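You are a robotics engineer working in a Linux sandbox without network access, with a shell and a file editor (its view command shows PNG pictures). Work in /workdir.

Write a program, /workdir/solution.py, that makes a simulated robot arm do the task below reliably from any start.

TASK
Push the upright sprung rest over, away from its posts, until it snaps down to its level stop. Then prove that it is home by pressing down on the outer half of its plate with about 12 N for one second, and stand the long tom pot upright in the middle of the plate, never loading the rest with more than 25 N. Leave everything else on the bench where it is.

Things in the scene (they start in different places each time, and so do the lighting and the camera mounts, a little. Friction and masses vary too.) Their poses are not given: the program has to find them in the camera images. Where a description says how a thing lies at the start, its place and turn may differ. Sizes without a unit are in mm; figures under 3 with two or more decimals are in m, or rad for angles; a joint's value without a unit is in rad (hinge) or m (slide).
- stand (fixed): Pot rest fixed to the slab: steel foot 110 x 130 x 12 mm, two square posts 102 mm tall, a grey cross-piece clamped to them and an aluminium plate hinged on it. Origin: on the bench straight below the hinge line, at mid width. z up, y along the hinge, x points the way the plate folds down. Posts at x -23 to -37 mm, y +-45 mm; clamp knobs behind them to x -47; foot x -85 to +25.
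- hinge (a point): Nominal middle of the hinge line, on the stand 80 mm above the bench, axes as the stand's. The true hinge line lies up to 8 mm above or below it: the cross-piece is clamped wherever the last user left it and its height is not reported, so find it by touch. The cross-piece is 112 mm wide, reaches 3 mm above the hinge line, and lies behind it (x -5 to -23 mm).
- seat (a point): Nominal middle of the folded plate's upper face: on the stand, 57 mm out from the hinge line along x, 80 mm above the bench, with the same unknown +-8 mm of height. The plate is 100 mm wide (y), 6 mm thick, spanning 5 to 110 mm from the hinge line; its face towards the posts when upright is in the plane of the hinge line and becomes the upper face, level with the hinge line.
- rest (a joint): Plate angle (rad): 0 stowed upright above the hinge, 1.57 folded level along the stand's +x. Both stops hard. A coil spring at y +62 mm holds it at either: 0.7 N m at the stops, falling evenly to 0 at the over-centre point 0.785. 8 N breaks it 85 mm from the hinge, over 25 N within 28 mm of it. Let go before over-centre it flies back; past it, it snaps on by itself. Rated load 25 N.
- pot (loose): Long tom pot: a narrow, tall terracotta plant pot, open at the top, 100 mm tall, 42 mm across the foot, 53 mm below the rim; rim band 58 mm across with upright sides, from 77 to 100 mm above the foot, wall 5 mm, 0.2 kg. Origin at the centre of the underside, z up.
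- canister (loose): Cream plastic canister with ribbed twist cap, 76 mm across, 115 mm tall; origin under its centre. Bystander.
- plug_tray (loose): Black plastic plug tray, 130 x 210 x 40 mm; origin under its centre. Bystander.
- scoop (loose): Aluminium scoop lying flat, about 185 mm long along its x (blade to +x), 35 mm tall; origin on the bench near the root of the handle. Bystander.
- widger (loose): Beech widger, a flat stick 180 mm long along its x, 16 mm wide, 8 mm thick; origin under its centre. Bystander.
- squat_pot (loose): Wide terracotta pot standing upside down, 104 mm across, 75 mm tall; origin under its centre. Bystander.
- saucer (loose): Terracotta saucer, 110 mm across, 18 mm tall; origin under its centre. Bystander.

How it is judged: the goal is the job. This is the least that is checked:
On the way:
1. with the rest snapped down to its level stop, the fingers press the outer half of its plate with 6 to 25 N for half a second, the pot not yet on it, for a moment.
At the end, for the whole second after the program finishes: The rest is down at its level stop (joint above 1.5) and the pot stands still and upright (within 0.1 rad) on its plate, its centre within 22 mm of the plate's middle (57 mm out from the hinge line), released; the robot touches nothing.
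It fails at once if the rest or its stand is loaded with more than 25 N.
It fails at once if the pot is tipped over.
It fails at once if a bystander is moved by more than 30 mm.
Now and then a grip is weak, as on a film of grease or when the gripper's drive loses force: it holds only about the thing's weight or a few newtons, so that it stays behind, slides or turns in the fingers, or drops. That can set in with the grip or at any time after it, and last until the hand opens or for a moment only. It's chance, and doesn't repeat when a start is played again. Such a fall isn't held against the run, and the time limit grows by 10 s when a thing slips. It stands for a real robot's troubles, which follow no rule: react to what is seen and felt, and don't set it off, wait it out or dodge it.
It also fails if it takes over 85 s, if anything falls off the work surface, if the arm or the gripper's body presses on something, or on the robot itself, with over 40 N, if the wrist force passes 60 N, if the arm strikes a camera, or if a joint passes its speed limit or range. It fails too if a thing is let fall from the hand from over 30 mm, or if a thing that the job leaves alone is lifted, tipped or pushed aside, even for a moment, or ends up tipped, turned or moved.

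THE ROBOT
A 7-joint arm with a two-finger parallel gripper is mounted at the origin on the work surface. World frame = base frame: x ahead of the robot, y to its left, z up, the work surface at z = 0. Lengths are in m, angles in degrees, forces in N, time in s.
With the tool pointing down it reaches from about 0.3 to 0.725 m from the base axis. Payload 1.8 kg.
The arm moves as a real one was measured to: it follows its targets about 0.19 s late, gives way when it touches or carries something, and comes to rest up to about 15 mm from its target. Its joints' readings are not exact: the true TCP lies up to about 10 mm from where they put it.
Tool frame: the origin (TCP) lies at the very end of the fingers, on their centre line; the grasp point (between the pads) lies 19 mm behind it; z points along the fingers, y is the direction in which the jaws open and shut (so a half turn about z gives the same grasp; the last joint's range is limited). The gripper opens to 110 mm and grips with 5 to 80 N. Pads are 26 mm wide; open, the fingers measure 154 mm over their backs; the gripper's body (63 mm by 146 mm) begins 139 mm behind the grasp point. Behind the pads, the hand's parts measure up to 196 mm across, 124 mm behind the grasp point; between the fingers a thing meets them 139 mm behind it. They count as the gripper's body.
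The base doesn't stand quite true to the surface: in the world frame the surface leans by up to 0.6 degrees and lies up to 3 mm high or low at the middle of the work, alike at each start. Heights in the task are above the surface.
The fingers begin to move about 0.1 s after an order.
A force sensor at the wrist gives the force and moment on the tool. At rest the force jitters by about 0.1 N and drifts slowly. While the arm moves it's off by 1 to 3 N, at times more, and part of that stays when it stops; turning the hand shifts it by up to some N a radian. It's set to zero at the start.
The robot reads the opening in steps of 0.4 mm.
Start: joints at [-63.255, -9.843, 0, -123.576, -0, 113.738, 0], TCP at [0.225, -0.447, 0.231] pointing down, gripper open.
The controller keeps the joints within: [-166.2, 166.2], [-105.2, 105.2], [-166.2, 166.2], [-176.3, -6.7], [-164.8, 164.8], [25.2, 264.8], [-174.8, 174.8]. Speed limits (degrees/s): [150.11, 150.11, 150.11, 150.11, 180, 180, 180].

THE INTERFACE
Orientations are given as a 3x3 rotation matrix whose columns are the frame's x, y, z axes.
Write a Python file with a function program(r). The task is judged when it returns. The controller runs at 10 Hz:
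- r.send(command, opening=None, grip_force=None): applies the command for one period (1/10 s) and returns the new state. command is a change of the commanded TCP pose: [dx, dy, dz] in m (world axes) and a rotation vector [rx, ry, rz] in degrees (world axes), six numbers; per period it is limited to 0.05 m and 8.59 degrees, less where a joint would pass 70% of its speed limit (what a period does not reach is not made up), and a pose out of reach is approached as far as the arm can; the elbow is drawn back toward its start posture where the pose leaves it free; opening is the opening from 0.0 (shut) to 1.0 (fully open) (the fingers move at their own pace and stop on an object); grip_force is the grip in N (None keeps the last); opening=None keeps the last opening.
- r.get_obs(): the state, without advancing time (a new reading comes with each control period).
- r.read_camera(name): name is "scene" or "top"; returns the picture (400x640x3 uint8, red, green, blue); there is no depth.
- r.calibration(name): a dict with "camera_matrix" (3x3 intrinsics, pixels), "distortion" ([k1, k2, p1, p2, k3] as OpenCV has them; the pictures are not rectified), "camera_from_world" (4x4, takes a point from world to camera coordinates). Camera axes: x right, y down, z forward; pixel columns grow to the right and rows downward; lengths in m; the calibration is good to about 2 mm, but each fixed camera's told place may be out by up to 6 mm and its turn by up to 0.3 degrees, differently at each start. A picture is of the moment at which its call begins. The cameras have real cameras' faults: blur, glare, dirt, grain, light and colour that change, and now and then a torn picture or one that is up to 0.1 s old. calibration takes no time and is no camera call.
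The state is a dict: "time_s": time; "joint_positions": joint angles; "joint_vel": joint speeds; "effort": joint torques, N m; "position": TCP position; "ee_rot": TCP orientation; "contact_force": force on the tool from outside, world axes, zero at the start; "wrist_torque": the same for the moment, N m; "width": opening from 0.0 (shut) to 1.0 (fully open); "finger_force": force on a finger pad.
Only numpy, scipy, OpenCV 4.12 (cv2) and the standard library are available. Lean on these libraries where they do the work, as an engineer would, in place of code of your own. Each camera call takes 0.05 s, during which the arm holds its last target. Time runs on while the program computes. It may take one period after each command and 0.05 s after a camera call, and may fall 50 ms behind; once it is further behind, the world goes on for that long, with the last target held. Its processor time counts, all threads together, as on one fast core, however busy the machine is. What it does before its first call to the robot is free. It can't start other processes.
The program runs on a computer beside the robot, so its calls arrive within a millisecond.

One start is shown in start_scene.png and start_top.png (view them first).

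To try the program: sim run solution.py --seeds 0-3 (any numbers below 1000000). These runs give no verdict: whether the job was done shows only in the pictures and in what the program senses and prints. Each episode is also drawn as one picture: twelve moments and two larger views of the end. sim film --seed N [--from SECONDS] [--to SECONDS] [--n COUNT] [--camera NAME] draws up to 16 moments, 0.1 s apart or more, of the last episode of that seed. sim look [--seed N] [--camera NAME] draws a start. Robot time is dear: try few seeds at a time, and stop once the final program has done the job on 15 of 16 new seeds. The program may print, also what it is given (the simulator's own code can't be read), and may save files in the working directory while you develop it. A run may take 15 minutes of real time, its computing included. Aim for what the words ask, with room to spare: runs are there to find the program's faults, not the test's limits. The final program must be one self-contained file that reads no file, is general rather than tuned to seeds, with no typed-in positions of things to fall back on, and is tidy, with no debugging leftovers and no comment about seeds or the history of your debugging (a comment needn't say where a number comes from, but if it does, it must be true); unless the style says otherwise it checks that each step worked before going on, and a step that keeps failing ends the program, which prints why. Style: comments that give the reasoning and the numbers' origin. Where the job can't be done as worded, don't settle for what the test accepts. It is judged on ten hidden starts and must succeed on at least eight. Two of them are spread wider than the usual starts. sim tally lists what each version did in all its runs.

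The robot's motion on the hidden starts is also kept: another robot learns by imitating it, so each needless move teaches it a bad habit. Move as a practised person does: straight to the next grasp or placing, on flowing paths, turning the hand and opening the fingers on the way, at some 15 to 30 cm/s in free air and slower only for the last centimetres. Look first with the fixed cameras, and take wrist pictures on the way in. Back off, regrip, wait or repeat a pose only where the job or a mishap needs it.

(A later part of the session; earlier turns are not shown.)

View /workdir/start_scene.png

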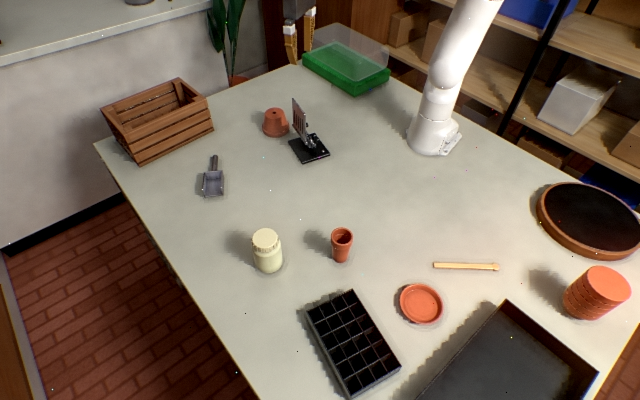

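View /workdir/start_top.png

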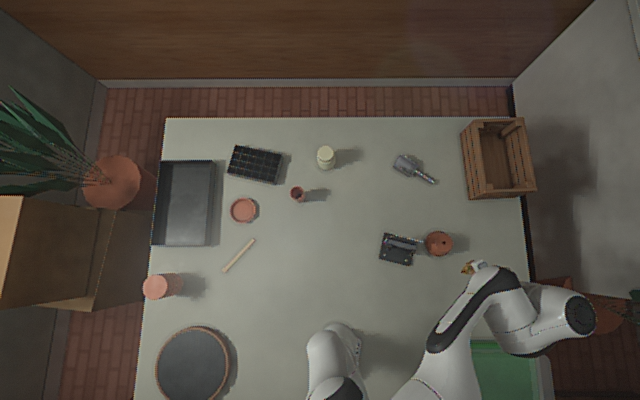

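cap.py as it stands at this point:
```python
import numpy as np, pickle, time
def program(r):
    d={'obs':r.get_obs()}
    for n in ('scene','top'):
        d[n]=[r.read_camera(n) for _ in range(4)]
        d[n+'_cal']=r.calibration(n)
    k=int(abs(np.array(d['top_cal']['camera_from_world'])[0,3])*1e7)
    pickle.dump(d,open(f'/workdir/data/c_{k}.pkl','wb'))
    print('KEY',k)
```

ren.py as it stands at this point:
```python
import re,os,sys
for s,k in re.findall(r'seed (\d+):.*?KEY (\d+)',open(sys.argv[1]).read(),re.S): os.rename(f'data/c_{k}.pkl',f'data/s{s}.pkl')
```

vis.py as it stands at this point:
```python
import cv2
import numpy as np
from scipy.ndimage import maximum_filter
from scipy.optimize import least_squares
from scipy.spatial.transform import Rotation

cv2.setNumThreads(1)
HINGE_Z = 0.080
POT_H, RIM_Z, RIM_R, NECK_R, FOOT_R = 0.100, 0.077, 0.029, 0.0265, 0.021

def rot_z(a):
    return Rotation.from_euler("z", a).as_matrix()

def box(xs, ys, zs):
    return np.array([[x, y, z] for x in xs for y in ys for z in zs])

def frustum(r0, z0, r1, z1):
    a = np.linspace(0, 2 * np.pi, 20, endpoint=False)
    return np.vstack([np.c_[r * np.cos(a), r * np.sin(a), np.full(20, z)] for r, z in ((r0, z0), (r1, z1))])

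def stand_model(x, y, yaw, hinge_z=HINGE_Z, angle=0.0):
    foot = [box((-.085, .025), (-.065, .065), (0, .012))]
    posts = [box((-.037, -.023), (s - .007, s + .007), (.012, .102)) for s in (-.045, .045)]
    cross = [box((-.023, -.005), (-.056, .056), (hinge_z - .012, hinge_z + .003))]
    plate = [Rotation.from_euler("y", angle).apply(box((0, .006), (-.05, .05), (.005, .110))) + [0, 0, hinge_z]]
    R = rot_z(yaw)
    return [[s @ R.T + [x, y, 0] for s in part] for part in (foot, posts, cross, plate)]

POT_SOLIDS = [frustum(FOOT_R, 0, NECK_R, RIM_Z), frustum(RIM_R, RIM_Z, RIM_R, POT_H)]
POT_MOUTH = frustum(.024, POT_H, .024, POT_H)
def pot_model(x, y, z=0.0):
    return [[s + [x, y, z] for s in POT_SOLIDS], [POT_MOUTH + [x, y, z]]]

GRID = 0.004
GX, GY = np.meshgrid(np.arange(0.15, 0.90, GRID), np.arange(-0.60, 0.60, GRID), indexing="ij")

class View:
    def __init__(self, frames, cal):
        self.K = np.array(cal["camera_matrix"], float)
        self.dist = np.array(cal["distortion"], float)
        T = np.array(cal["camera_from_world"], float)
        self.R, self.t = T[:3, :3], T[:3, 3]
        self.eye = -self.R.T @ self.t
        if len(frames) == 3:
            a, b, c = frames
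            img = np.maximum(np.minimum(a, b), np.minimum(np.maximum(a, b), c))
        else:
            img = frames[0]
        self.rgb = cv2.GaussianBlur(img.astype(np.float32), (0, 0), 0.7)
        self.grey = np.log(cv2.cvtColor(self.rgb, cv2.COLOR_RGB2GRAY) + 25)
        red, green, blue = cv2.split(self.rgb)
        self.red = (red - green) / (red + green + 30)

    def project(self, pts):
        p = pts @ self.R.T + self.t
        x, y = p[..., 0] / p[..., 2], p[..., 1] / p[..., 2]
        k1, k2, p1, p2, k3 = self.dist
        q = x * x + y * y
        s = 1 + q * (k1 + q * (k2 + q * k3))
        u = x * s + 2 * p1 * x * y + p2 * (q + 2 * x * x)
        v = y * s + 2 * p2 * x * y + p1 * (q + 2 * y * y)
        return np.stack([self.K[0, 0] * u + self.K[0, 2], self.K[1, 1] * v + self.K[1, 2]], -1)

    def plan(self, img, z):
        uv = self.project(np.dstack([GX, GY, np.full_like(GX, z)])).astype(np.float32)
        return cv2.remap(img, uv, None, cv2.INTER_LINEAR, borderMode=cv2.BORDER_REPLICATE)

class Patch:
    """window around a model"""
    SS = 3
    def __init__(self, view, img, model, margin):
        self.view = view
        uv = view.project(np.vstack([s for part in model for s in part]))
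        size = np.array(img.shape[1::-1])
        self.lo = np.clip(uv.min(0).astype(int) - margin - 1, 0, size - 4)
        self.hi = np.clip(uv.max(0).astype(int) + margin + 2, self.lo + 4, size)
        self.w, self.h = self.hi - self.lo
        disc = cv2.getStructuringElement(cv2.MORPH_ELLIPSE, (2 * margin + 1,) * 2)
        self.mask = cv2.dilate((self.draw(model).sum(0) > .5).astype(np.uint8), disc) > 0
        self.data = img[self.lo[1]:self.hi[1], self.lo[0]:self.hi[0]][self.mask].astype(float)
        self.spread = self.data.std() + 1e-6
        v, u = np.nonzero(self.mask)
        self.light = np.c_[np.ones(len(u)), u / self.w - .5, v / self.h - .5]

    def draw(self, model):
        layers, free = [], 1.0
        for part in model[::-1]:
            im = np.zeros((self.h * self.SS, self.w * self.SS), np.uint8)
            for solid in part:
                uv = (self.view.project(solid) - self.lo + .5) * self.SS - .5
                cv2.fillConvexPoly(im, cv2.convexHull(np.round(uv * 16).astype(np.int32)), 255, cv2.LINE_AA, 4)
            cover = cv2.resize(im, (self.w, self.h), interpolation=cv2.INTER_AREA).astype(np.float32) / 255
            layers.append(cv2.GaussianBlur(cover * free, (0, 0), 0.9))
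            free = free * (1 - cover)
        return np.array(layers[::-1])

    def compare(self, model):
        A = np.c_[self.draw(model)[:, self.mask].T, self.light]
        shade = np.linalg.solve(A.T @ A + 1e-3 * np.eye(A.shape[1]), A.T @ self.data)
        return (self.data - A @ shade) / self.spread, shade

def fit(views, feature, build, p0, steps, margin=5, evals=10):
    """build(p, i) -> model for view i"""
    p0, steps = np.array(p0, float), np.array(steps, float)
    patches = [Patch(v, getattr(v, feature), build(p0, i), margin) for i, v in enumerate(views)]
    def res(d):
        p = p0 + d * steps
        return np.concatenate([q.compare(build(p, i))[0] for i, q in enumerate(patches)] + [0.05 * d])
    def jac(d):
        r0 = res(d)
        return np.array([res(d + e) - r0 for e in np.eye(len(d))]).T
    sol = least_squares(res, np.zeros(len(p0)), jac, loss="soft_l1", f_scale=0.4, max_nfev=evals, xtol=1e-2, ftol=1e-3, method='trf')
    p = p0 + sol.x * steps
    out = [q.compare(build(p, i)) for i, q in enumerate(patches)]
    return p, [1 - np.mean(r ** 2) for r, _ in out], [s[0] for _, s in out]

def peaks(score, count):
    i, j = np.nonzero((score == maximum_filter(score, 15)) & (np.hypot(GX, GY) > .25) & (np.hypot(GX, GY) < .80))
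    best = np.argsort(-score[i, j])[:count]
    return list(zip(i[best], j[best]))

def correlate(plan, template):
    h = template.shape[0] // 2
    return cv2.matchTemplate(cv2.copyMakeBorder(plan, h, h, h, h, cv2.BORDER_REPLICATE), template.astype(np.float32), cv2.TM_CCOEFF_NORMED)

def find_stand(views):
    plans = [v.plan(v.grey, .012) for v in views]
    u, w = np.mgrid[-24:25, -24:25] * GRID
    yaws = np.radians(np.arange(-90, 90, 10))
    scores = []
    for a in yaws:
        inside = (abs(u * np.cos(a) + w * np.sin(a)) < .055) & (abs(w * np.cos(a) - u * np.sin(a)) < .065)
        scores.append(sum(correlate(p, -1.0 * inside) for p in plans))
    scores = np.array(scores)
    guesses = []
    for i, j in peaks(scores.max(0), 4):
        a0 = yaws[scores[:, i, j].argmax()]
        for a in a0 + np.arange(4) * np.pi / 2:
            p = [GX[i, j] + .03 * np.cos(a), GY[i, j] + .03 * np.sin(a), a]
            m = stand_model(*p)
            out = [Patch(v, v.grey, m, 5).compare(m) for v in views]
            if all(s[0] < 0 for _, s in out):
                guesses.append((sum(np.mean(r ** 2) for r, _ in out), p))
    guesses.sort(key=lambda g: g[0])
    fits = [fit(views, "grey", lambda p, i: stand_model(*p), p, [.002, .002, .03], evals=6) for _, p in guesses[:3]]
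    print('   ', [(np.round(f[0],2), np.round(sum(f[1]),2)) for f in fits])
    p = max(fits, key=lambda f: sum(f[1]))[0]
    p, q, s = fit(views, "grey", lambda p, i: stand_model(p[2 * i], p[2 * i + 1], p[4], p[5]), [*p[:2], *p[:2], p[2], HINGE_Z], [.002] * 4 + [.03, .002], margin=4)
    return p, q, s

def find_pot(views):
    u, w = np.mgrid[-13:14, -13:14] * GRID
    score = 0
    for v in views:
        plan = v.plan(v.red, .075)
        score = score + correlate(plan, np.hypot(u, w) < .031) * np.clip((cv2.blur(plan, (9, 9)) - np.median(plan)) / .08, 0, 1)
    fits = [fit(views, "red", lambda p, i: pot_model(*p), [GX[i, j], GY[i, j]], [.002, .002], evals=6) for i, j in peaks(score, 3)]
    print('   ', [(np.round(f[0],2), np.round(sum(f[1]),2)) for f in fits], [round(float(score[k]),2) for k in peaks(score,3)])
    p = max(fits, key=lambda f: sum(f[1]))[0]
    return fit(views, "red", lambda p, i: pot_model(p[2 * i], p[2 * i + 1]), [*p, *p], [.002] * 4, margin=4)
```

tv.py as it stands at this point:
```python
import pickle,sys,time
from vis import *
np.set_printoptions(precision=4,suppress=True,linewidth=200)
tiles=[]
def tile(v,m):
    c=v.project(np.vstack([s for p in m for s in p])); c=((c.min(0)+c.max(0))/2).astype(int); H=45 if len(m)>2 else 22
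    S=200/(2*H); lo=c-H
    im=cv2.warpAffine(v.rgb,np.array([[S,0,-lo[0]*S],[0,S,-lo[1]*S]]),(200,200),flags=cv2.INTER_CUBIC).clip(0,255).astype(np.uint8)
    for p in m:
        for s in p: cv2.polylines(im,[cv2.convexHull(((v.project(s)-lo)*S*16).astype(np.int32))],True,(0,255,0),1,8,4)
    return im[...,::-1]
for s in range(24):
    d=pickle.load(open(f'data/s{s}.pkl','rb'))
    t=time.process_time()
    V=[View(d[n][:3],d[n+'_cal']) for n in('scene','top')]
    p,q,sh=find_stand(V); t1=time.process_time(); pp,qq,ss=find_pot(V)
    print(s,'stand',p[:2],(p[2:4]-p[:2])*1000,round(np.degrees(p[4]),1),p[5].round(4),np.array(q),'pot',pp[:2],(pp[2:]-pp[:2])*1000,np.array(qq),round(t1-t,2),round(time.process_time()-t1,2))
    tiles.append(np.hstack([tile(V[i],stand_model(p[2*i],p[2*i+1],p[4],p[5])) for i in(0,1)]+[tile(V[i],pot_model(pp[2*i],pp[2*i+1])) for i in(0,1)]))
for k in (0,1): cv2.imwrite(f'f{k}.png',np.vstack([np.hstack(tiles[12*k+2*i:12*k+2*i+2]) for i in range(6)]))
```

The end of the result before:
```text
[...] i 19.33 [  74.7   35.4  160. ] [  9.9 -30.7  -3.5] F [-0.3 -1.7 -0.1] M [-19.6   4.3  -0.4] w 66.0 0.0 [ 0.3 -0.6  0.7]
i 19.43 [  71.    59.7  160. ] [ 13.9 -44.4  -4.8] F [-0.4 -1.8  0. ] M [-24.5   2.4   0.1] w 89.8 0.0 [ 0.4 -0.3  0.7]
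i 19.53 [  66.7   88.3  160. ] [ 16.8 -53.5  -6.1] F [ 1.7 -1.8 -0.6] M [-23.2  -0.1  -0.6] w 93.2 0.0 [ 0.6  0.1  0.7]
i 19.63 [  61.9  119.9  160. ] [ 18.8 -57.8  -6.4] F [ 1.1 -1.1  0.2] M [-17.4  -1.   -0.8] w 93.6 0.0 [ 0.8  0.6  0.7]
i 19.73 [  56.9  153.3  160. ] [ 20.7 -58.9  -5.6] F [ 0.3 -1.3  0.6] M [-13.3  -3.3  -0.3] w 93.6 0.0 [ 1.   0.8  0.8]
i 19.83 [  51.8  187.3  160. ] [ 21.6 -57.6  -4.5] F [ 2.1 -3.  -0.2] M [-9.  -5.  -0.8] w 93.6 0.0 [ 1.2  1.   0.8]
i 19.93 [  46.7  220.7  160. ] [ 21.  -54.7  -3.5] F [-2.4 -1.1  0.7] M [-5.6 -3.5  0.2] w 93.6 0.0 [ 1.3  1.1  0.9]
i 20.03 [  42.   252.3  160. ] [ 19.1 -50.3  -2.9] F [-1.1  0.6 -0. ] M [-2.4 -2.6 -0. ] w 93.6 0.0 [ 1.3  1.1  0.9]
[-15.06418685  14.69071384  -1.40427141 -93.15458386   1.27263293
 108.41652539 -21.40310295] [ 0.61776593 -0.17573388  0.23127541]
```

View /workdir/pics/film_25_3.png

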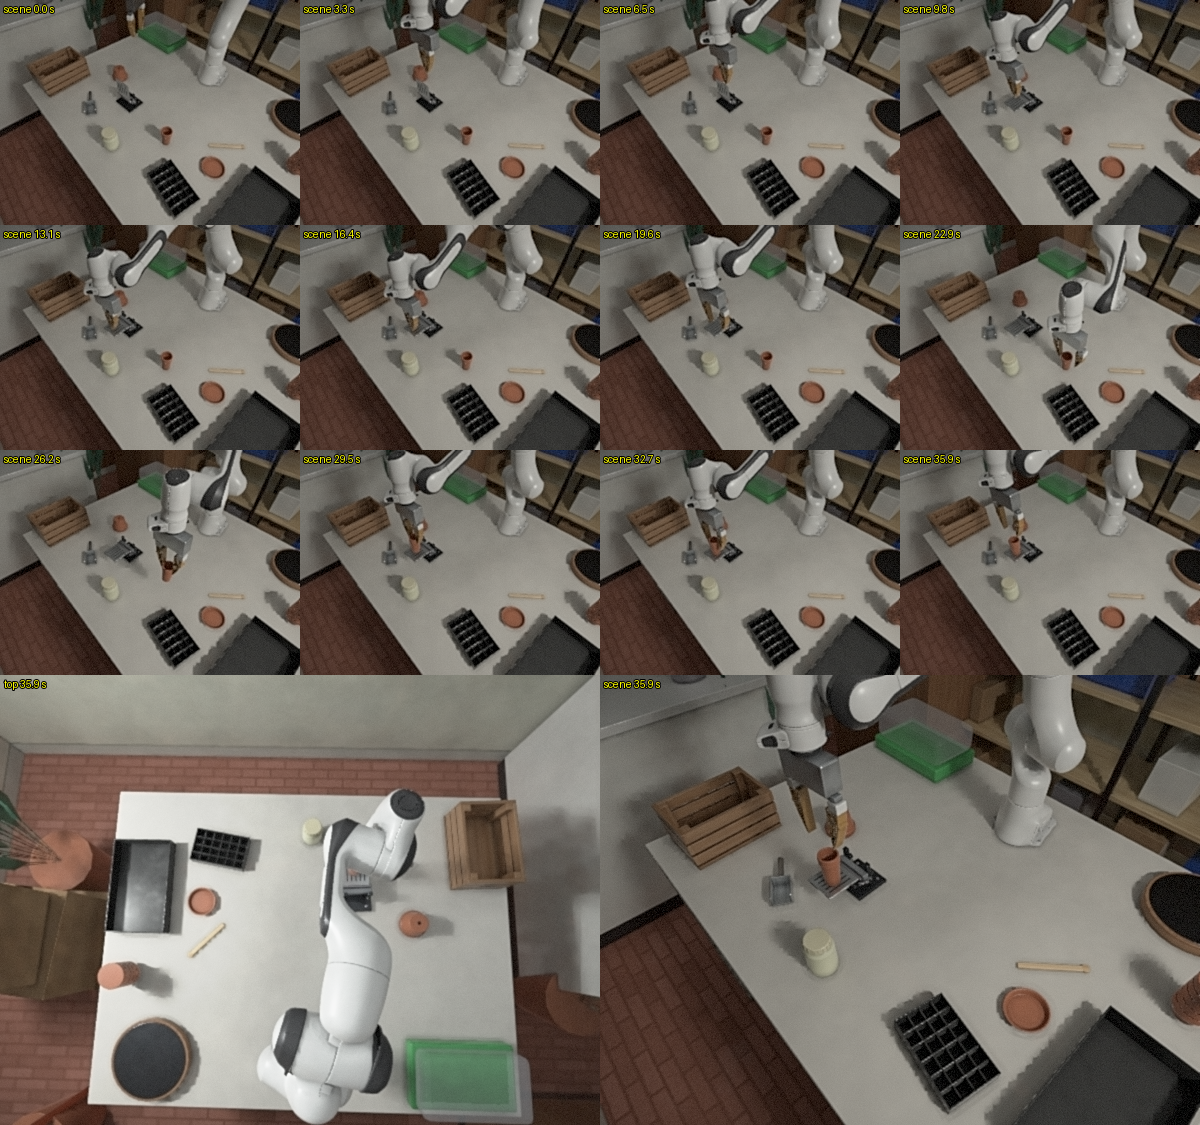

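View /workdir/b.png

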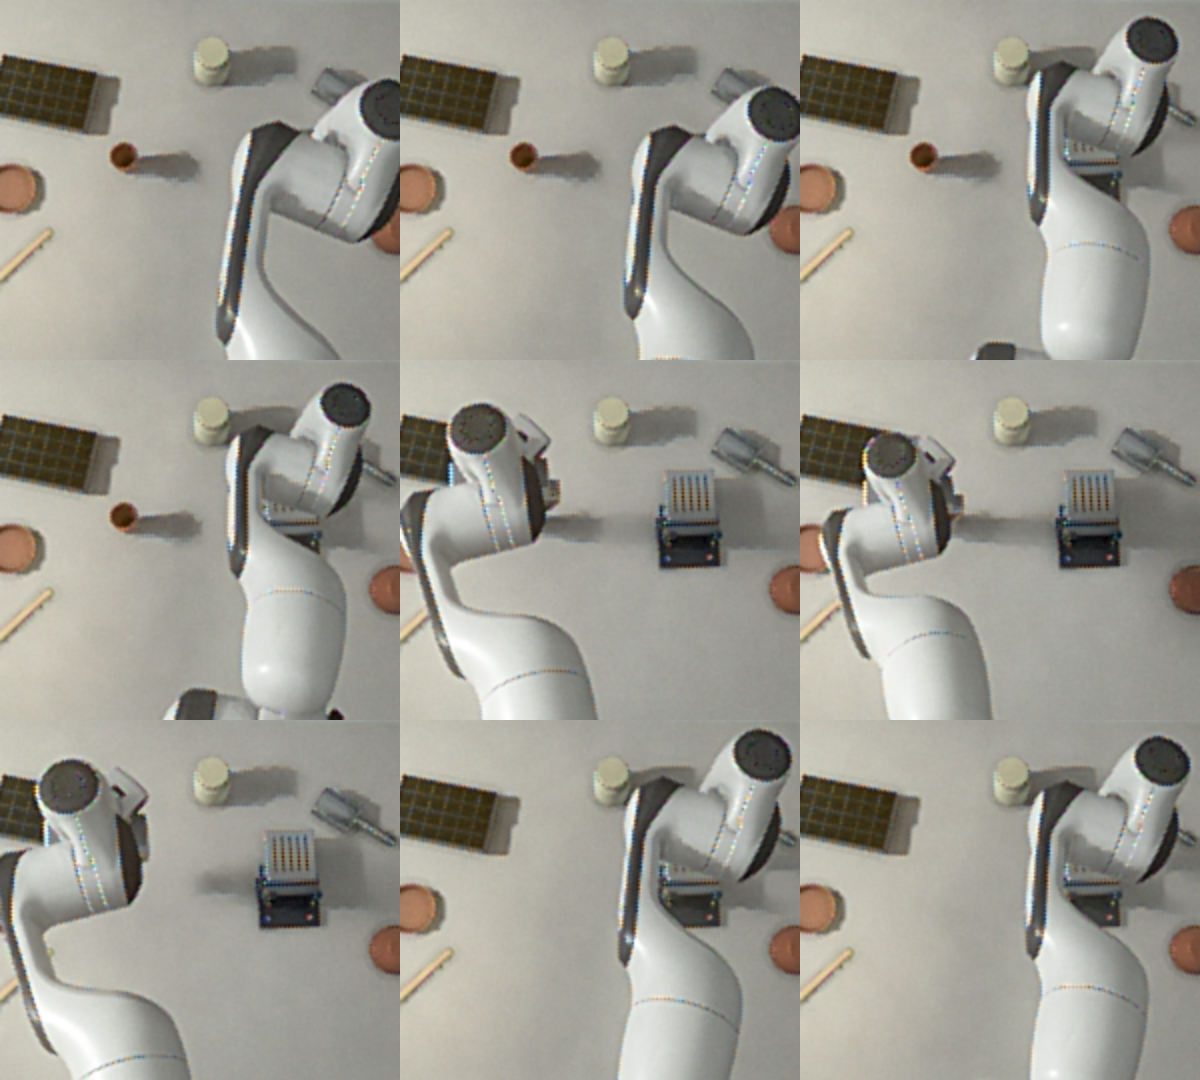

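```bash
cd /workdir; sim run cap.py --seeds 24-47 > cap.log; python3 ren.py cap.log
python3 - <<'E'
s=open('vis.py').read()
s=s[:s.index('def find_stand')]
s=s.replace("self.grey = np.log(cv2.cvtColor(self.rgb, cv2.COLOR_RGB2GRAY) + 25)\n        red, green, blue = cv2.split(self.rgb)","red, green, blue = cv2.split(self.rgb)\n        self.grey = np.log(red + 40)\n        self.cream = (green - blue) / (green + blue + 30) - 2 * abs(red - green) / (red + green + 30)")
s=s.replace("255, cv2.LINE_AA, 4)","255, cv2.LINE_8, 4)").replace("SS = 3","SS = 4")
s=s.replace("""        A = np.c_[self.draw(model)[:, self.mask].T, self.light]
""","""        layers = self.draw(model)[:, self.mask]
        whole = layers.sum(0)
        A = np.c_[layers.T, whole * (1 - whole), self.light]
""")
s+='''
def find_stand(views):
    plans = [v.plan(v.grey, .012) for v in views]
    dark = [np.clip((np.median(p) - cv2.blur(p, (21, 21))) / .6, .1, 1) for p in plans]
    u, w = np.mgrid[-24:25, -24:25] * GRID
    yaws = np.radians(np.arange(-90, 90, 10))
    scores = []
    for a in yaws:
        inside = (abs(u * np.cos(a) + w * np.sin(a)) < .055) & (abs(w * np.cos(a) - u * np.sin(a)) < .065)
        scores.append(sum(correlate(p, -1.0 * inside) * d for p, d in zip(plans, dark)))
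    scores = np.array(scores)
    best = scores.max(0)
    build = lambda p, i: stand_model(p[2 * i], p[2 * i + 1], p[4])
    steps = [.002] * 4 + [.03]
    found = []
    for i, j in peaks(best, 3):
        a0 = yaws[scores[:, i, j].argmax()]
        guesses = [[GX[i, j] + .03 * np.cos(a), GY[i, j] + .03 * np.sin(a)] * 2 + [a] for a in a0 + np.arange(4) * np.pi / 2]
        poses = [fit(views, "grey", build, g, steps, evals=4)[0] for g in guesses]
        patches = [Patch(v, v.grey, sum((build(p, k) for p in poses), []), 4) for k, v in enumerate(views)]
        for p in poses:
            q = [1 - np.mean(pt.compare(build(p, k))[0] ** 2) for k, pt in enumerate(patches)]
            found.append((np.dot(q, [d[i, j] for d in dark]) + best[i, j], p, best[i,j]))
    found.sort(key=lambda f: -f[0])
    print('   ', [(np.round(f[1][[0,1,4]],2).tolist(), float(np.round(f[0],2))) for f in found[:3]], [round(float(best[k]),2) for k in peaks(best,3)])
    return fit(views, "grey", lambda p, i: stand_model(p[2 * i], p[2 * i + 1], p[4], p[5]), [*found[0][1], HINGE_Z], steps + [.001], margin=4)

def round_score(views, feature, radius, z, contrast):
    n = int((radius + .024) / GRID)
    u, w = np.mgrid[-n:n + 1, -n:n + 1] * GRID
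    score = 0
    for v in views:
        plan = v.plan(getattr(v, feature), z)
        score = score + correlate(plan, np.hypot(u, w) < radius) * np.clip((cv2.blur(plan, (9, 9)) - np.median(plan)) / contrast, 0, 1)
    return score

def find_pot(views):
    score = round_score(views, "red", .031, .075, .05)
    fits = [fit(views, "red", lambda p, i: pot_model(p[2*i],p[2*i+1]), [GX[i, j], GY[i, j]]*2, [.002]*4, evals=5, margin=8) for i, j in peaks(score, 4)]
    print('   ', [(np.round(f[0][:2],2).tolist(), float(np.round(sum(f[1]),2))) for f in fits], [round(float(score[k]),2) for k in peaks(score,4)])
    sc=round_score(views,"cream",.042,.085,.03); k=peaks(sc,2); print('    can',[(round(GX[a],2).item(),round(GY[a],2).item(),round(float(sc[a]),2)) for a in k])
    p = max(zip(fits,peaks(score,4)), key=lambda f: sum(f[0][1])+score[f[1]])[0][0]
    return fit(views, "red", lambda p, i: pot_model(p[2 * i], p[2 * i + 1]), p, [.002] * 4, margin=4)
'''
open('vis2.py','w').write(s)
E
sed -i 's/from vis import/from vis2 import/; s/range(24)/range(48)/; s/for k in (0,1)/for k in range(4)/' tv.py; OMP_NUM_THREADS=1 python3 tv.py
```

```text
    [([0.54, 0.09, -0.31], 2.54), ([0.49, 0.1, 2.82], 2.41), ([0.53, 0.13, 1.18], 2.16)] [1.23, 0.82, 0.65]
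    [([0.5, -0.08], 1.87), ([0.42, -0.31], 1.44), ([0.54, 0.38], 1.52), ([0.29, -0.5], 0.71)] [1.33, 1.06, 1.0, 0.7]
    can [(0.76, -0.08, 1.27), (0.68, 0.13, 0.22)]
0 stand [0.5438 0.085 ] [12.121   3.0005] -18.5 0.078 [0.8572 0.7525] pot [ 0.5029 -0.0841] [10.6349  2.3781] [0.9147 0.9209] 0.59 0.12
    [([0.58, -0.16, 0.34], 3.27), ([0.53, -0.18, 3.47], 3.06), ([0.55, -0.19, 5.05], 2.92)] [1.58, 1.1, 1.07]
    [([0.61, 0.24], 1.91), ([0.42, -0.38], 1.47), ([0.56, 0.43], 1.47), ([0.29, -0.49], 0.83)] [1.59, 1.1, 0.87, 0.77]
    can [(0.75, -0.01, 1.23), (0.73, 0.32, 0.42)]
1 stand [ 0.5833 -0.1575] [-10.9203   4.7536] 19.0 0.0594 [0.9043 0.9201] pot [0.6051 0.2393] [-9.7892  4.19  ] [0.959  0.9301] 0.75 0.11
    [([0.5, 0.18, -0.28], 3.37), ([0.44, 0.2, 2.86], 3.17), ([0.48, 0.22, 1.1], 2.71)] [1.62, 1.26, 1.26]
    [([0.62, -0.09], 1.86), ([0.44, -0.33], 1.18), ([0.54, 0.45], 1.36), ([0.29, -0.49], 0.86)] [1.47, 1.04, 0.86, 0.72]
    can [(0.8, -0.05, 1.22), (0.19, 0.47, 0.57)]
2 stand [0.4949 0.1824] [ 3.8859 -7.8329] -16.2 0.0756 [0.8748 0.812 ] pot [ 0.6202 -0.086 ] [ 3.9276 -9.7549] [0.8768 0.9399] 0.64 0.12
    [([0.56, -0.18, 0.07], 3.44), ([0.5, -0.18, 3.2], 3.27), ([0.53, -0.21, 4.66], 2.95)] [1.67, 1.3, 1.08]
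    [([0.56, 0.16], 1.88), ([0.43, -0.41], 1.28), ([0.53, 0.4], 1.45), ([0.28, -0.51], 0.98)] [1.64, 1.09, 0.86, 0.75]
    can [(0.77, -0.01, 1.26), (0.19, 0.6, 0.57)]
3 stand [ 0.5577 -0.1798] [-0.9499 -5.5343] 4.3 0.0642 [0.9054 0.8682] pot [0.5603 0.1615] [-2.2746 -6.1116] [0.9057 0.9415] 0.67 0.1
    [([0.54, 0.12, -0.29], 3.18), ([0.48, 0.14, 2.86], 3.01), ([0.53, 0.16, 1.17], 2.69)] [1.56, 1.27, 1.26]
    [([0.57, -0.11], 1.9), ([0.44, -0.32], 1.44), ([0.52, 0.41], 1.4), ([0.64, 0.28], 1.05)] [1.51, 1.1, 0.85, 0.76]
    can [(0.75, 0.02, 1.3), (0.69, 0.12, 0.58)]
4 stand [0.5419 0.1234] [-1.194  -2.3786] -16.3 0.0753 [0.8782 0.8284] pot [ 0.5689 -0.1051] [-4.1681  0.0079] [0.9076 0.9663] 0.65 0.11
    [([0.41, -0.22, -0.14], 3.65), ([0.35, -0.21, 2.97], 3.5), ([0.37, -0.24, 4.51], 3.18)] [1.77, 1.24, 1.0]
    [([0.59, 0.18], 1.86), ([0.41, -0.35], 1.5), ([0.51, 0.43], 1.42), ([0.29, -0.5], 0.88)] [1.63, 1.06, 0.8, 0.69]
    can [(0.78, -0.05, 1.1), (0.37, 0.49, 0.42)]
5 stand [ 0.412  -0.2169] [-3.0899  4.7505] -8.2 0.0757 [0.9392 0.9241] pot [0.5918 0.1815] [-2.0733  1.1683] [0.9099 0.9043] 0.64 0.11
    [([0.61, 0.21, -0.06], 3.04), ([0.56, 0.22, 3.09], 2.78), ([0.58, 0.25, 1.53], 2.53)] [1.39, 1.29, 0.91]
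    [([0.52, -0.04], 1.91), ([0.35, -0.36], 1.51), ([0.55, 0.4], 1.42), ([0.28, -0.5], 1.02)] [1.61, 1.08, 0.86, 0.75]
    can [(0.7, 0.01, 1.06), (0.26, 0.32, 0.53)]
6 stand [0.6126 0.2146] [-8.2903 -4.0931] -3.8 0.0705 [0.808  0.8384] pot [ 0.5193 -0.0438] [-7.8665 -4.1258] [0.9232 0.957 ] 0.67 0.12
    [([0.58, -0.07, -0.19], 3.52), ([0.52, -0.06, 2.96], 3.28), ([0.54, -0.09, 4.46], 2.99)] [1.7, 1.32, 1.26]
    [([0.47, 0.3], 1.9), ([0.43, -0.37], 1.4), ([0.51, 0.44], 1.39), ([0.29, -0.5], 0.83)] [1.61, 1.11, 0.88, 0.73]
    can [(0.75, -0.04, 1.17), (0.65, 0.28, 0.35)]
7 stand [ 0.5759 -0.0706] [ 3.9254 -4.8365] -10.7 0.0698 [0.8841 0.9054] pot [0.4683 0.3012] [-0.0118 -5.9495] [0.9428 0.9601] 0.64 0.11
    [([0.48, 0.22, 0.2], 3.21), ([0.42, 0.21, 3.33], 3.02), ([0.43, 0.25, 1.66], 2.69)] [1.51, 1.25, 1.25]
    [([0.61, -0.05], 1.86), ([0.37, -0.42], 1.37), ([0.54, 0.44], 1.41), ([0.69, 0.28], 0.6)] [1.6, 1.07, 0.81, 0.75]
    can [(0.73, -0.04, 1.07), (0.67, 0.36, 0.4)]
8 stand [0.4762 0.2186] [-5.3184 -4.1467] 11.9 0.0702 [0.8739 0.8647] pot [ 0.6072 -0.0505] [-5.8318 -3.2401] [0.8829 0.9415] 0.73 0.12
    [([0.44, 0.01, 0.2], 3.35), ([0.37, -0.0, 3.31], 3.2), ([0.4, 0.04, 1.64], 2.78)] [1.6, 1.24, 0.98]
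    [([0.52, 0.16], 1.86), ([0.41, -0.4], 1.43), ([0.54, 0.43], 1.27), ([0.3, -0.5], 1.1)] [1.47, 1.03, 0.75, 0.72]
    can [(0.76, -0.05, 0.89), (0.78, -0.01, 0.78)]
9 stand [0.434  0.0094] [ 5.639 -5.542] 10.9 0.0724 [0.869  0.8773] pot [0.5189 0.1627] [ 7.4515 -3.8653] [0.9268 0.8976] 0.64 0.11
    [([0.55, 0.11, -0.22], 3.42), ([0.49, 0.12, 2.94], 3.24), ([0.53, 0.14, 1.36], 2.8)] [1.65, 1.29, 1.26]
    [([0.58, -0.23], 1.91), ([0.39, -0.36], 1.35), ([0.51, 0.43], 1.34), ([0.28, -0.5], 0.94)] [1.56, 1.06, 0.88, 0.74]
    can [(0.76, 0.0, 1.11), (0.21, -0.44, 0.11)]
10 stand [0.5488 0.1082] [-3.0938 -7.9139] -13.5 0.08 [0.8247 0.8814] pot [ 0.5845 -0.2348] [-3.3184 -5.6811] [0.9387 0.9464] 0.63 0.11
    [([0.72, 0.39, 6.22], 2.34), ([0.69, 0.37, 4.63], 2.33), ([0.66, 0.39, 2.97], 2.33)] [1.23, 1.14, 1.0]
    [([0.47, -0.0], 1.71), ([0.42, -0.36], 1.43), ([0.51, 0.37], 1.38), ([0.28, -0.49], 0.8)] [1.31, 1.11, 0.81, 0.7]
    can [(0.77, -0.02, 1.34), (0.72, 0.3, 0.37)]
11 stand [0.72   0.3718] [11.2987 -1.76  ] 353.5 0.092 [0.6118 0.8296] pot [ 0.4749 -0.0033] [-5.3383 -0.5909] [0.9151 0.736 ] 0.69 0.11
    [([0.6, -0.13, -0.23], 3.38), ([0.55, -0.12, 2.9], 3.14), ([0.57, -0.15, 4.54], 2.95)] [1.65, 1.18, 1.05]
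    [([0.46, 0.14], 1.88), ([0.46, -0.31], 1.45), ([0.55, 0.43], 1.36), ([0.29, -0.5], 1.05)] [1.38, 1.12, 0.92, 0.68]
    can [(0.77, 0.03, 1.32), (0.45, 0.58, 0.43)]
12 stand [ 0.6029 -0.1331] [-2.3139  0.6145] -13.1 0.0677 [0.8841 0.8886] pot [0.4556 0.137 ] [-3.6111  0.4309] [0.931  0.9108] 0.67 0.1
    [([0.47, -0.18, -0.16], 3.64), ([0.41, -0.18, 2.97], 3.53), ([0.44, -0.2, 4.54], 3.12)] [1.79, 1.15, 1.02]
    [([0.59, 0.19], 1.65), ([0.36, -0.41], 1.17), ([0.57, 0.37], 1.23), ([0.28, -0.51], 1.16)] [1.32, 1.2, 0.89, 0.7]
    can [(0.77, 0.02, 1.18), (0.63, 0.46, 0.37)]
13 stand [ 0.4699 -0.1845] [ 5.117  -0.5407] -9.0 0.0798 [0.9191 0.9212] pot [0.5851 0.1927] [6.5145 0.8414] [0.9254 0.678 ] 0.6 0.12
    [([0.45, -0.06, 0.26], 3.39), ([0.39, -0.08, 3.38], 3.19), ([0.42, -0.1, 4.92], 2.85)] [1.59, 1.29, 1.23]
    [([0.6, 0.07], 1.83), ([0.37, -0.4], 1.35), ([0.53, 0.39], 1.36), ([0.28, -0.5], 1.06)] [1.6, 1.09, 0.84, 0.71]
    can [(0.75, -0.02, 1.09), (0.15, -0.38, 0.4)]
14 stand [ 0.45   -0.0648] [-3.576  -2.6392] 14.8 0.0699 [0.889  0.9186] pot [0.6024 0.0704] [-5.2119 -2.4871] [0.9469 0.8314] 0.67 0.11
    [([0.44, 0.23, -0.32], 3.52), ([0.38, 0.25, 2.82], 3.29), ([0.42, 0.27, 1.12], 2.93)] [1.68, 1.24, 1.24]
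    [([0.51, -0.21], 1.97), ([0.36, -0.38], 1.34), ([0.51, 0.41], 1.3), ([0.29, -0.5], 1.11)] [1.53, 1.12, 0.88, 0.68]
    can [(0.78, 0.07, 0.99), (0.15, -0.32, 0.21)]
15 stand [0.4357 0.2297] [-2.7203 -2.7284] -18.3 0.08 [0.9138 0.88  ] pot [ 0.514  -0.2132] [-0.5292 -3.865 ] [0.9803 0.9782] 0.65 0.11
    [([0.58, -0.18, -0.13], 3.32), ([0.52, -0.17, 3.02], 3.02), ([0.54, -0.2, 4.56], 2.88)] [1.52, 1.02, 1.01]
    [([0.55, 0.12], 1.93), ([0.4, -0.33], 1.39), ([0.54, 0.44], 1.34), ([0.29, -0.49], 0.87)] [1.56, 1.05, 0.82, 0.67]
    can [(0.72, 0.07, 1.2), (0.59, -0.11, 0.56)]
16 stand [ 0.5779 -0.1742] [ -7.7429 -17.2754] -6.0 0.0721 [0.9193 0.9154] pot [0.554  0.1237] [ -7.933 -14.594] [0.9592 0.9489] 0.66 0.12
    [([0.65, -0.0, -0.09], 3.13), ([0.59, 0.0, 3.06], 3.06), ([0.62, -0.02, 4.54], 2.79)] [1.55, 1.27, 0.83]
    [([0.53, -0.16], 1.91), ([0.44, -0.41], 1.39), ([0.55, 0.44], 1.32), ([0.27, -0.48], 1.22)] [1.47, 0.94, 0.83, 0.56]
    can [(0.34, -0.3, 0.32), (0.62, -0.39, 0.3)]
17 stand [ 0.6511 -0.0026] [-12.8485   3.4027] -4.3 0.0654 [0.8132 0.8838] pot [ 0.5332 -0.1568] [-14.0434   4.9678] [0.9248 0.9578] 0.69 0.11
    [([0.54, -0.09, -0.3], 3.49), ([0.48, -0.07, 2.85], 3.33), ([0.5, -0.1, 4.31], 2.89)] [1.7, 1.08, 0.72]
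    [([0.42, 0.08], 1.91), ([0.37, -0.35], 1.38), ([0.53, 0.42], 1.38), ([0.29, -0.49], 1.0)] [1.56, 1.15, 0.84, 0.72]
    can [(0.75, 0.02, 0.83), (0.77, 0.06, 0.78)]
18 stand [ 0.5353 -0.0897] [-3.0323 -5.6786] -16.5 0.0619 [0.8975 0.8952] pot [0.4218 0.0753] [-5.1019 -5.2307] [0.9305 0.9506] 0.64 0.11
    [([0.51, -0.12, -0.29], 3.53), ([0.45, -0.1, 2.83], 3.37), ([0.47, -0.14, 4.3], 2.95)] [1.74, 1.24, 0.62]
    [([0.42, 0.29], 1.82), ([0.43, -0.32], 1.35), ([0.54, 0.38], 1.29), ([0.29, -0.5], 0.74)] [1.48, 1.06, 0.91, 0.69]
    can [(0.77, 0.0, 1.25), (0.21, 0.52, 0.29)]
19 stand [ 0.5086 -0.1215] [7.2792 3.0124] -16.9 0.0747 [0.8659 0.8777] pot [0.4177 0.2933] [3.5444 0.38  ] [0.8949 0.9122] 0.66 0.12
    [([0.41, -0.23, 0.02], 3.36), ([0.35, -0.23, 3.15], 3.2), ([0.38, -0.26, 4.68], 2.92)] [1.61, 1.26, 1.25]
    [([0.51, 0.08], 1.87), ([0.41, -0.44], 1.36), ([0.52, 0.44], 1.36), ([0.28, -0.51], 0.7)] [1.56, 1.05, 0.89, 0.66]
    can [(0.78, -0.06, 1.16), (0.72, -0.25, 0.73)]
20 stand [ 0.4116 -0.2307] [ 2.6003 -4.1801] 1.4 0.0728 [0.8813 0.8301] pot [0.5052 0.0813] [-2.3691 -1.615 ] [0.923  0.9118] 0.61 0.1
    [([0.69, 0.29, 2.82], 2.52), ([0.73, 0.3, 1.22], 2.48), ([0.7, 0.24, 4.43], 2.47)] [1.2, 0.94, 0.57]
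    [([0.47, -0.21], 1.77), ([0.43, -0.36], 1.57), ([0.58, 0.43], 1.16), ([0.28, -0.5], 0.76)] [1.39, 1.06, 0.92, 0.72]
    can [(0.74, 0.06, 1.2), (0.27, 0.6, 0.35)]
21 stand [0.6802 0.3005] [13.9376  6.8743] 159.7 0.0348 [0.7344 0.6619] pot [ 0.4713 -0.2089] [6.0965 5.4646] [0.8378 0.9732] 0.64 0.11
    [([0.62, -0.1, 0.12], 3.1), ([0.56, -0.11, 3.29], 2.82), ([0.6, -0.13, 4.9], 2.57)] [1.46, 1.23, 0.82]
    [([0.54, 0.01], 1.85), ([0.41, -0.39], 1.41), ([0.55, 0.41], 1.45), ([0.42, 0.56], 0.82)] [1.5, 1.05, 0.94, 0.68]
    can [(0.76, -0.04, 1.36), (0.24, 0.49, 0.38)]
22 stand [ 0.6168 -0.104 ] [ 2.6673 -8.442 ] 6.7 0.0726 [0.8597 0.77  ] pot [0.5369 0.0093] [ 2.8179 -9.3088] [0.9083 0.8997] 0.65 0.11
    [([0.65, 0.17, -0.21], 3.0), ([0.59, 0.18, 2.92], 2.87), ([0.62, 0.2, 1.4], 2.57)] [1.47, 1.26, 1.12]
    [([0.51, -0.06], 1.91), ([0.46, -0.4], 1.25), ([0.52, 0.43], 1.35), ([0.66, 0.32], 0.76)] [1.51, 1.02, 0.89, 0.65]
    can [(0.77, -0.05, 1.39), (0.3, 0.58, 0.84)]
23 stand [0.6431 0.1713] [  3.4233 -10.4722] -14.9 0.073 [0.8007 0.7879] pot [ 0.5139 -0.0596] [ 1.5219 -9.7999] [0.9305 0.9546] 0.66 0.12
    [([0.45, -0.07, 0.01], 3.38), ([0.39, -0.07, 3.12], 3.17), ([0.42, -0.04, 1.55], 2.73)] [1.6, 1.28, 0.71]
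    [([0.58, 0.07], 1.89), ([0.41, -0.42], 1.49), ([0.57, 0.41], 1.46), ([0.28, -0.49], 0.75)] [1.56, 1.05, 0.89, 0.71]
    can [(0.73, 0.03, 0.73), (0.15, -0.48, 0.14)]
24 stand [ 0.4499 -0.07  ] [-3.6736  3.4488] 1.0 0.0764 [0.8903 0.8424] pot [0.5777 0.0733] [-7.0462  3.3149] [0.9075 0.9439] 0.61 0.11
    [([0.55, 0.11, -0.11], 3.5), ([0.49, 0.12, 3.03], 3.31), ([0.52, 0.15, 1.29], 2.94)] [1.69, 1.28, 1.04]
    [([0.57, -0.31], 1.91), ([0.41, -0.44], 1.37), ([0.56, 0.4], 1.41), ([0.29, -0.49], 0.82)] [1.47, 1.09, 0.86, 0.71]
    can [(0.79, 0.1, 0.8), (0.23, -0.38, 0.2)]
25 stand [0.5458 0.1102] [-5.914  -1.2643] -5.8 0.0657 [0.9143 0.9083] pot [ 0.5685 -0.3062] [-1.0791  1.8621] [0.9743 0.9378] 0.69 0.11
    [([0.59, 0.08, 0.16], 3.35), ([0.53, 0.07, 3.29], 3.26), ([0.55, 0.11, 1.65], 2.94)] [1.61, 1.37, 0.82]
    [([0.49, -0.24], 1.68), ([0.42, -0.37], 1.45), ([0.56, 0.43], 1.38), ([0.26, -0.5], 0.82)] [1.39, 1.04, 0.82, 0.71]
    can [(0.72, -0.03, 1.07), (0.55, 0.02, 0.54)]
26 stand [0.588  0.0827] [-10.9153  -8.4256] 8.6 0.0675 [0.9091 0.9136] pot [ 0.4913 -0.2399] [-8.2009 -0.6673] [0.6879 0.9644] 0.69 0.11
    [([0.59, -0.19, -0.1], 3.36), ([0.53, -0.18, 3.03], 3.08), ([0.56, -0.21, 4.54], 2.87)] [1.6, 1.34, 1.28]
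    [([0.55, 0.02], 1.86), ([0.36, -0.34], 1.23), ([0.42, 0.43], 1.3), ([0.29, -0.51], 0.74)] [1.59, 1.15, 0.8, 0.71]
    can [(0.65, -0.26, 0.68), (0.65, 0.27, 0.64)]
27 stand [ 0.5889 -0.1873] [  0.6685 -10.1046] -5.9 0.0722 [0.863  0.8721] pot [0.5544 0.0198] [-3.6246 -9.6078] [0.8988 0.921 ] 0.68 0.12
    [([0.59, 0.23, -0.31], 2.79), ([0.53, 0.24, 2.83], 2.59), ([0.57, 0.27, 1.2], 2.34)] [1.31, 0.69, 0.66]
    [([0.51, -0.26], 1.71), ([0.45, -0.35], 1.52), ([0.56, 0.44], 1.47), ([0.28, -0.5], 0.72)] [1.39, 1.06, 0.87, 0.71]
    can [(0.71, 0.05, 0.71), (0.15, -0.46, 0.15)]
28 stand [0.5854 0.2275] [-3.845  -2.7963] -17.6 0.0797 [0.8049 0.8516] pot [ 0.5161 -0.2575] [-1.7558 -1.7156] [0.7291 0.9612] 0.63 0.12
    [([0.57, 0.17, -0.15], 2.91), ([0.51, 0.17, 2.99], 2.83), ([0.54, 0.2, 1.32], 2.53)] [1.38, 1.25, 0.64]
    [([0.53, -0.28], 1.72), ([0.4, -0.35], 1.46), ([0.53, 0.41], 1.45), ([0.28, -0.5], 0.74)] [1.36, 1.01, 0.78, 0.7]
    can [(0.73, 0.02, 1.39), (0.29, 0.28, 0.58)]
29 stand [0.5718 0.1651] [-8.6586 -0.9093] -8.7 0.08 [0.8796 0.8321] pot [ 0.5261 -0.2805] [-6.3467  3.9399] [0.8633 0.9426] 0.61 0.11
    [([0.53, 0.19, 0.07], 3.31), ([0.46, 0.19, 3.2], 3.15), ([0.71, 0.39, 0.24], 2.92)] [1.58, 1.38, 1.19]
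    [([0.46, -0.03], 1.93), ([0.48, -0.32], 1.46), ([0.52, 0.4], 1.45), ([0.28, -0.51], 0.81)] [1.58, 1.14, 0.82, 0.72]
    can [(0.73, 0.07, 0.96), (0.6, -0.48, 0.22)]
30 stand [0.5251 0.1915] [-10.5098  -7.682 ] 3.8 0.0714 [0.9187 0.8631] pot [ 0.4631 -0.0255] [-5.8941 -4.1061] [0.9637 0.9518] 0.73 0.12
    [([0.42, -0.11, -0.03], 3.38), ([0.36, -0.11, 3.09], 3.22), ([0.4, -0.13, 4.7], 2.78)] [1.65, 1.19, 1.09]
    [([0.49, 0.07], 1.79), ([0.46, -0.38], 1.5), ([0.54, 0.41], 1.31), ([0.3, -0.49], 0.89)] [1.4, 1.12, 0.93, 0.71]
    can [(0.73, 0.04, 1.24), (0.27, 0.46, 0.2)]
31 stand [ 0.4186 -0.1107] [9.8367 2.8165] -2.0 0.0676 [0.8873 0.8353] pot [0.4868 0.0715] [8.355  2.5621] [0.9201 0.8107] 0.67 0.12
    [([0.43, 0.01, -0.13], 2.43), ([0.37, 0.01, 3.0], 2.25), ([0.65, 0.3, 3.03], 2.18)] [1.17, 1.09, 1.02]
    [([0.55, 0.22], 1.71), ([0.4, -0.41], 1.5), ([0.53, 0.44], 1.38), ([0.29, -0.49], 1.09)] [1.36, 1.06, 0.91, 0.73]
    can [(0.78, 0.0, 1.12), (0.63, -0.06, 0.25)]
32 stand [0.4336 0.0077] [6.4703 9.3313] -7.0 0.074 [0.8638 0.7781] pot [0.5539 0.2168] [ 5.3217 11.7846] [0.8782 0.7946] 0.65 0.13
    [([0.63, -0.16, -0.17], 3.4), ([0.58, -0.16, 2.99], 3.11), ([0.61, -0.19, 4.54], 2.96)] [1.64, 1.25, 1.19]
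    [([0.56, 0.23], 1.9), ([0.39, -0.4], 1.42), ([0.53, 0.42], 1.31), ([0.27, -0.5], 0.88)] [1.58, 1.09, 0.92, 0.67]
    can [(0.76, -0.05, 1.37), (0.3, 0.53, 0.3)]
33 stand [ 0.6338 -0.1641] [ 3.6251 -0.7277] -9.9 0.0706 [0.8519 0.8868] pot [0.5552 0.2285] [ 1.4151 -0.2385] [0.9286 0.9477] 0.68 0.11
    [([0.44, 0.32, 0.13], 3.21), ([0.38, 0.31, 3.26], 2.97), ([0.4, 0.34, 1.79], 2.71)] [1.45, 1.28, 0.86]
    [([0.57, -0.2], 1.9), ([0.36, -0.35], 1.44), ([0.55, 0.43], 1.43), ([0.43, 0.56], 0.99)] [1.52, 1.06, 0.87, 0.76]
    can [(0.77, 0.01, 1.39), (0.37, 0.47, 0.44)]
34 stand [0.4439 0.3173] [-3.3757 -4.5953] 7.2 0.0819 [0.9005 0.8565] pot [ 0.5741 -0.199 ] [-5.4202 -0.8983] [0.9091 0.9619] 0.7 0.12
    [([0.39, -0.19, 0.32], 3.45), ([0.33, -0.21, 3.47], 3.25), ([0.36, -0.23, 5.12], 2.96)] [1.67, 1.26, 0.89]
    [([0.43, 0.17], 1.89), ([0.37, -0.33], 1.61), ([0.58, 0.38], 1.42), ([0.28, -0.51], 0.78)] [1.5, 1.07, 0.9, 0.72]
    can [(0.74, -0.03, 0.85), (0.15, 0.46, 0.09)]
35 stand [ 0.3868 -0.194 ] [0.9147 5.3921] 17.7 0.0759 [0.8767 0.8796] pot [0.4307 0.1704] [-2.7074  5.1658] [0.9622 0.8999] 0.69 0.12
    [([0.43, 0.17, -0.04], 3.28), ([0.36, 0.17, 3.06], 3.13), ([0.71, 0.3, 1.29], 2.72)] [1.56, 1.32, 0.83]
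    [([0.51, -0.22], 1.78), ([0.4, -0.42], 1.29), ([0.53, 0.39], 1.32), ([0.28, -0.51], 0.76)] [1.49, 1.1, 0.84, 0.64]
    can [(0.77, -0.01, 0.97), (0.65, 0.46, 0.2)]
36 stand [0.4244 0.1646] [ -1.6507 -10.7625] -3.5 0.0691 [0.8652 0.8051] pot [ 0.5069 -0.2176] [ 0.3907 -9.8496] [0.9325 0.9316] 0.71 0.11
    [([0.57, -0.22, 0.16], 3.36), ([0.51, -0.23, 3.31], 3.12), ([0.54, -0.25, 4.87], 2.87)] [1.65, 1.34, 1.04]
    [([0.43, 0.27], 1.89), ([0.39, -0.41], 1.35), ([0.51, 0.4], 1.43), ([0.29, -0.51], 1.07)] [1.66, 0.92, 0.84, 0.76]
    can [(0.78, -0.01, 1.12), (0.42, 0.49, 0.46)]
37 stand [ 0.5653 -0.2203] [-0.4865 -5.3394] 9.1 0.0693 [0.8635 0.8563] pot [0.4255 0.2657] [-5.794  -7.8429] [0.916  0.9424] 0.7 0.11
    [([0.6, 0.05, 0.12], 3.25), ([0.54, 0.04, 3.25], 3.01), ([0.56, 0.08, 1.72], 2.69)] [1.56, 1.19, 1.12]
    [([0.56, -0.26], 1.91), ([0.41, -0.4], 1.43), ([0.53, 0.44], 1.3), ([0.29, -0.5], 1.03)] [1.38, 0.98, 0.97, 0.76]
    can [(0.72, -0.07, 1.15), (0.57, -0.04, 0.37)]
38 stand [0.6025 0.0503] [6.172  8.7916] 5.1 0.0662 [0.8958 0.9127] pot [ 0.5573 -0.2586] [ 7.4094 14.3264] [0.9792 0.9156] 0.7 0.13
    [([0.43, -0.06, -0.14], 3.04), ([0.37, -0.05, 2.98], 2.81), ([0.4, -0.02, 1.36], 2.58)] [1.41, 0.68, 0.53]
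    [([0.62, 0.2], 1.7), ([0.4, -0.41], 1.26), ([0.57, 0.4], 1.51), ([0.29, -0.5], 1.1)] [1.23, 1.04, 0.87, 0.75]
    can [(0.78, 0.02, 1.53), (0.3, 0.58, 0.48)]
39 stand [ 0.4268 -0.0562] [-5.1195 -6.0955] -8.1 0.0767 [0.8953 0.8376] pot [0.6186 0.2035] [-5.5382 -4.6333] [0.9332 0.6888] 0.62 0.11
    [([0.46, -0.13, -0.3], 3.23), ([0.41, -0.12, 2.84], 3.14), ([0.42, -0.15, 4.36], 2.78)] [1.54, 1.36, 1.22]
    [([0.45, 0.22], 1.82), ([0.41, -0.4], 1.3), ([0.28, -0.5], 0.94), ([0.73, 0.25], 0.67)] [1.57, 0.99, 0.75, 0.74]
    can [(0.74, -0.05, 1.35), (0.48, -0.03, 0.65)]
40 stand [ 0.462  -0.1342] [-14.2375  -8.78  ] -17.4 0.0758 [0.8979 0.856 ] pot [0.4544 0.2152] [-12.4331 -11.722 ] [0.9456 0.8291] 0.68 0.11
    [([0.62, 0.3, 3.37], 2.66), ([0.65, 0.33, 1.75], 2.59), ([0.66, 0.26, -1.38], 2.56)] [1.29, 1.27, 1.17]
    [([0.49, -0.09], 1.87), ([0.41, -0.32], 1.54), ([0.42, 0.42], 1.32), ([0.28, -0.5], 0.63)] [1.51, 1.1, 0.87, 0.64]
    can [(0.75, 0.06, 1.11), (0.29, -0.16, 0.14)]
41 stand [0.6235 0.3104] [11.9882  4.5656] 187.5 0.1031 [0.881  0.7317] pot [ 0.4852 -0.0884] [-3.1973  2.5615] [0.9361 0.8944] 0.7 0.11
    [([0.59, 0.1, 0.15], 3.45), ([0.53, 0.09, 3.27], 3.15), ([0.55, 0.13, 1.68], 2.97)] [1.64, 1.31, 0.89]
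    [([0.52, -0.11], 1.91), ([0.42, -0.43], 1.48), ([0.56, 0.39], 1.43), ([0.29, -0.51], 0.96)] [1.52, 1.17, 0.85, 0.75]
    can [(0.77, 0.02, 1.11), (0.69, 0.37, 0.4)]
42 stand [0.5907 0.0995] [-2.365  -0.2903] 7.9 0.0674 [0.9131 0.9112] pot [ 0.5218 -0.111 ] [-0.5478  0.9917] [0.9436 0.942 ] 0.71 0.12
    [([0.55, -0.0, 0.24], 3.48), ([0.49, -0.01, 3.36], 3.31), ([0.51, 0.03, 1.63], 2.96)] [1.66, 1.3, 0.93]
    [([0.43, -0.17], 1.94), ([0.36, -0.38], 1.39), ([0.56, 0.4], 1.4), ([0.27, -0.5], 1.06)] [1.56, 1.11, 0.89, 0.69]
    can [(0.77, 0.05, 1.39), (0.44, 0.57, 0.43)]
43 stand [ 0.5493 -0.0001] [-3.8497 -3.3889] 13.6 0.0746 [0.8847 0.9239] pot [ 0.4266 -0.1649] [-4.003  -3.4364] [0.9601 0.9705] 0.66 0.11
    [([0.59, 0.05, 0.33], 3.21), ([0.53, 0.03, 3.46], 3.01), ([0.54, 0.07, 1.86], 2.73)] [1.49, 1.13, 0.84]
    [([0.59, -0.15], 1.92), ([0.44, -0.38], 1.42), ([0.53, 0.42], 1.55), ([0.63, 0.07], 0.87)] [1.55, 1.06, 0.84, 0.76]
    can [(0.79, 0.02, 1.27), (0.22, 0.28, 0.56)]
44 stand [0.5857 0.0543] [-4.9138 -2.8249] 18.6 0.0779 [0.8779 0.933 ] pot [ 0.5917 -0.1457] [-4.8013 -1.7782] [0.9731 0.9266] 0.59 0.11
    [([0.49, 0.21, 0.24], 3.35), ([0.43, 0.19, 3.36], 3.13), ([0.45, 0.23, 1.7], 2.73)] [1.56, 1.24, 0.78]
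    [([0.44, -0.21], 1.87), ([0.41, -0.41], 1.41), ([0.53, 0.39], 1.31), ([0.29, -0.5], 1.03)] [1.34, 1.04, 0.91, 0.71]
    can [(0.75, 0.06, 1.06), (0.15, -0.53, 0.33)]
45 stand [0.4865 0.2061] [ 6.5399 -6.5926] 14.0 0.0795 [0.8758 0.8568] pot [ 0.4423 -0.2078] [ 6.199 -5.148] [0.9206 0.9501] 0.68 0.11
    [([0.55, 0.02, 0.1], 3.43), ([0.48, 0.01, 3.22], 3.31), ([0.51, 0.04, 1.65], 2.89)] [1.64, 1.3, 1.28]
    [([0.57, -0.22], 1.74), ([0.44, -0.36], 1.31), ([0.55, 0.4], 1.45), ([0.28, -0.5], 0.94)] [1.52, 1.08, 0.84, 0.72]
    can [(0.75, 0.02, 1.13), (0.51, -0.03, 0.65)]
46 stand [0.5445 0.0143] [-0.9286 -5.2738] 5.1 0.0759 [0.8704 0.8713] pot [ 0.5681 -0.2155] [-2.4512 -6.313 ] [0.8646 0.9521] 0.64 0.11
    [([0.65, 0.28, 3.35], 2.44), ([0.71, 0.29, 0.22], 2.43), ([0.43, 0.22, -0.18], 2.39)] [1.17, 1.13, 1.11]
    [([0.65, -0.07], 1.89), ([0.45, -0.34], 1.58), ([0.53, 0.39], 1.36), ([0.29, -0.49], 0.85)] [1.49, 1.1, 0.97, 0.73]
    can [(0.75, 0.0, 0.99), (0.42, 0.49, 0.78)]
47 stand [0.6523 0.2777] [15.2618 18.3268] 191.3 0.1031 [0.833  0.7859] pot [ 0.6473 -0.0704] [3.1128 4.5496] [0.8867 0.9698] 0.71 0.12
```

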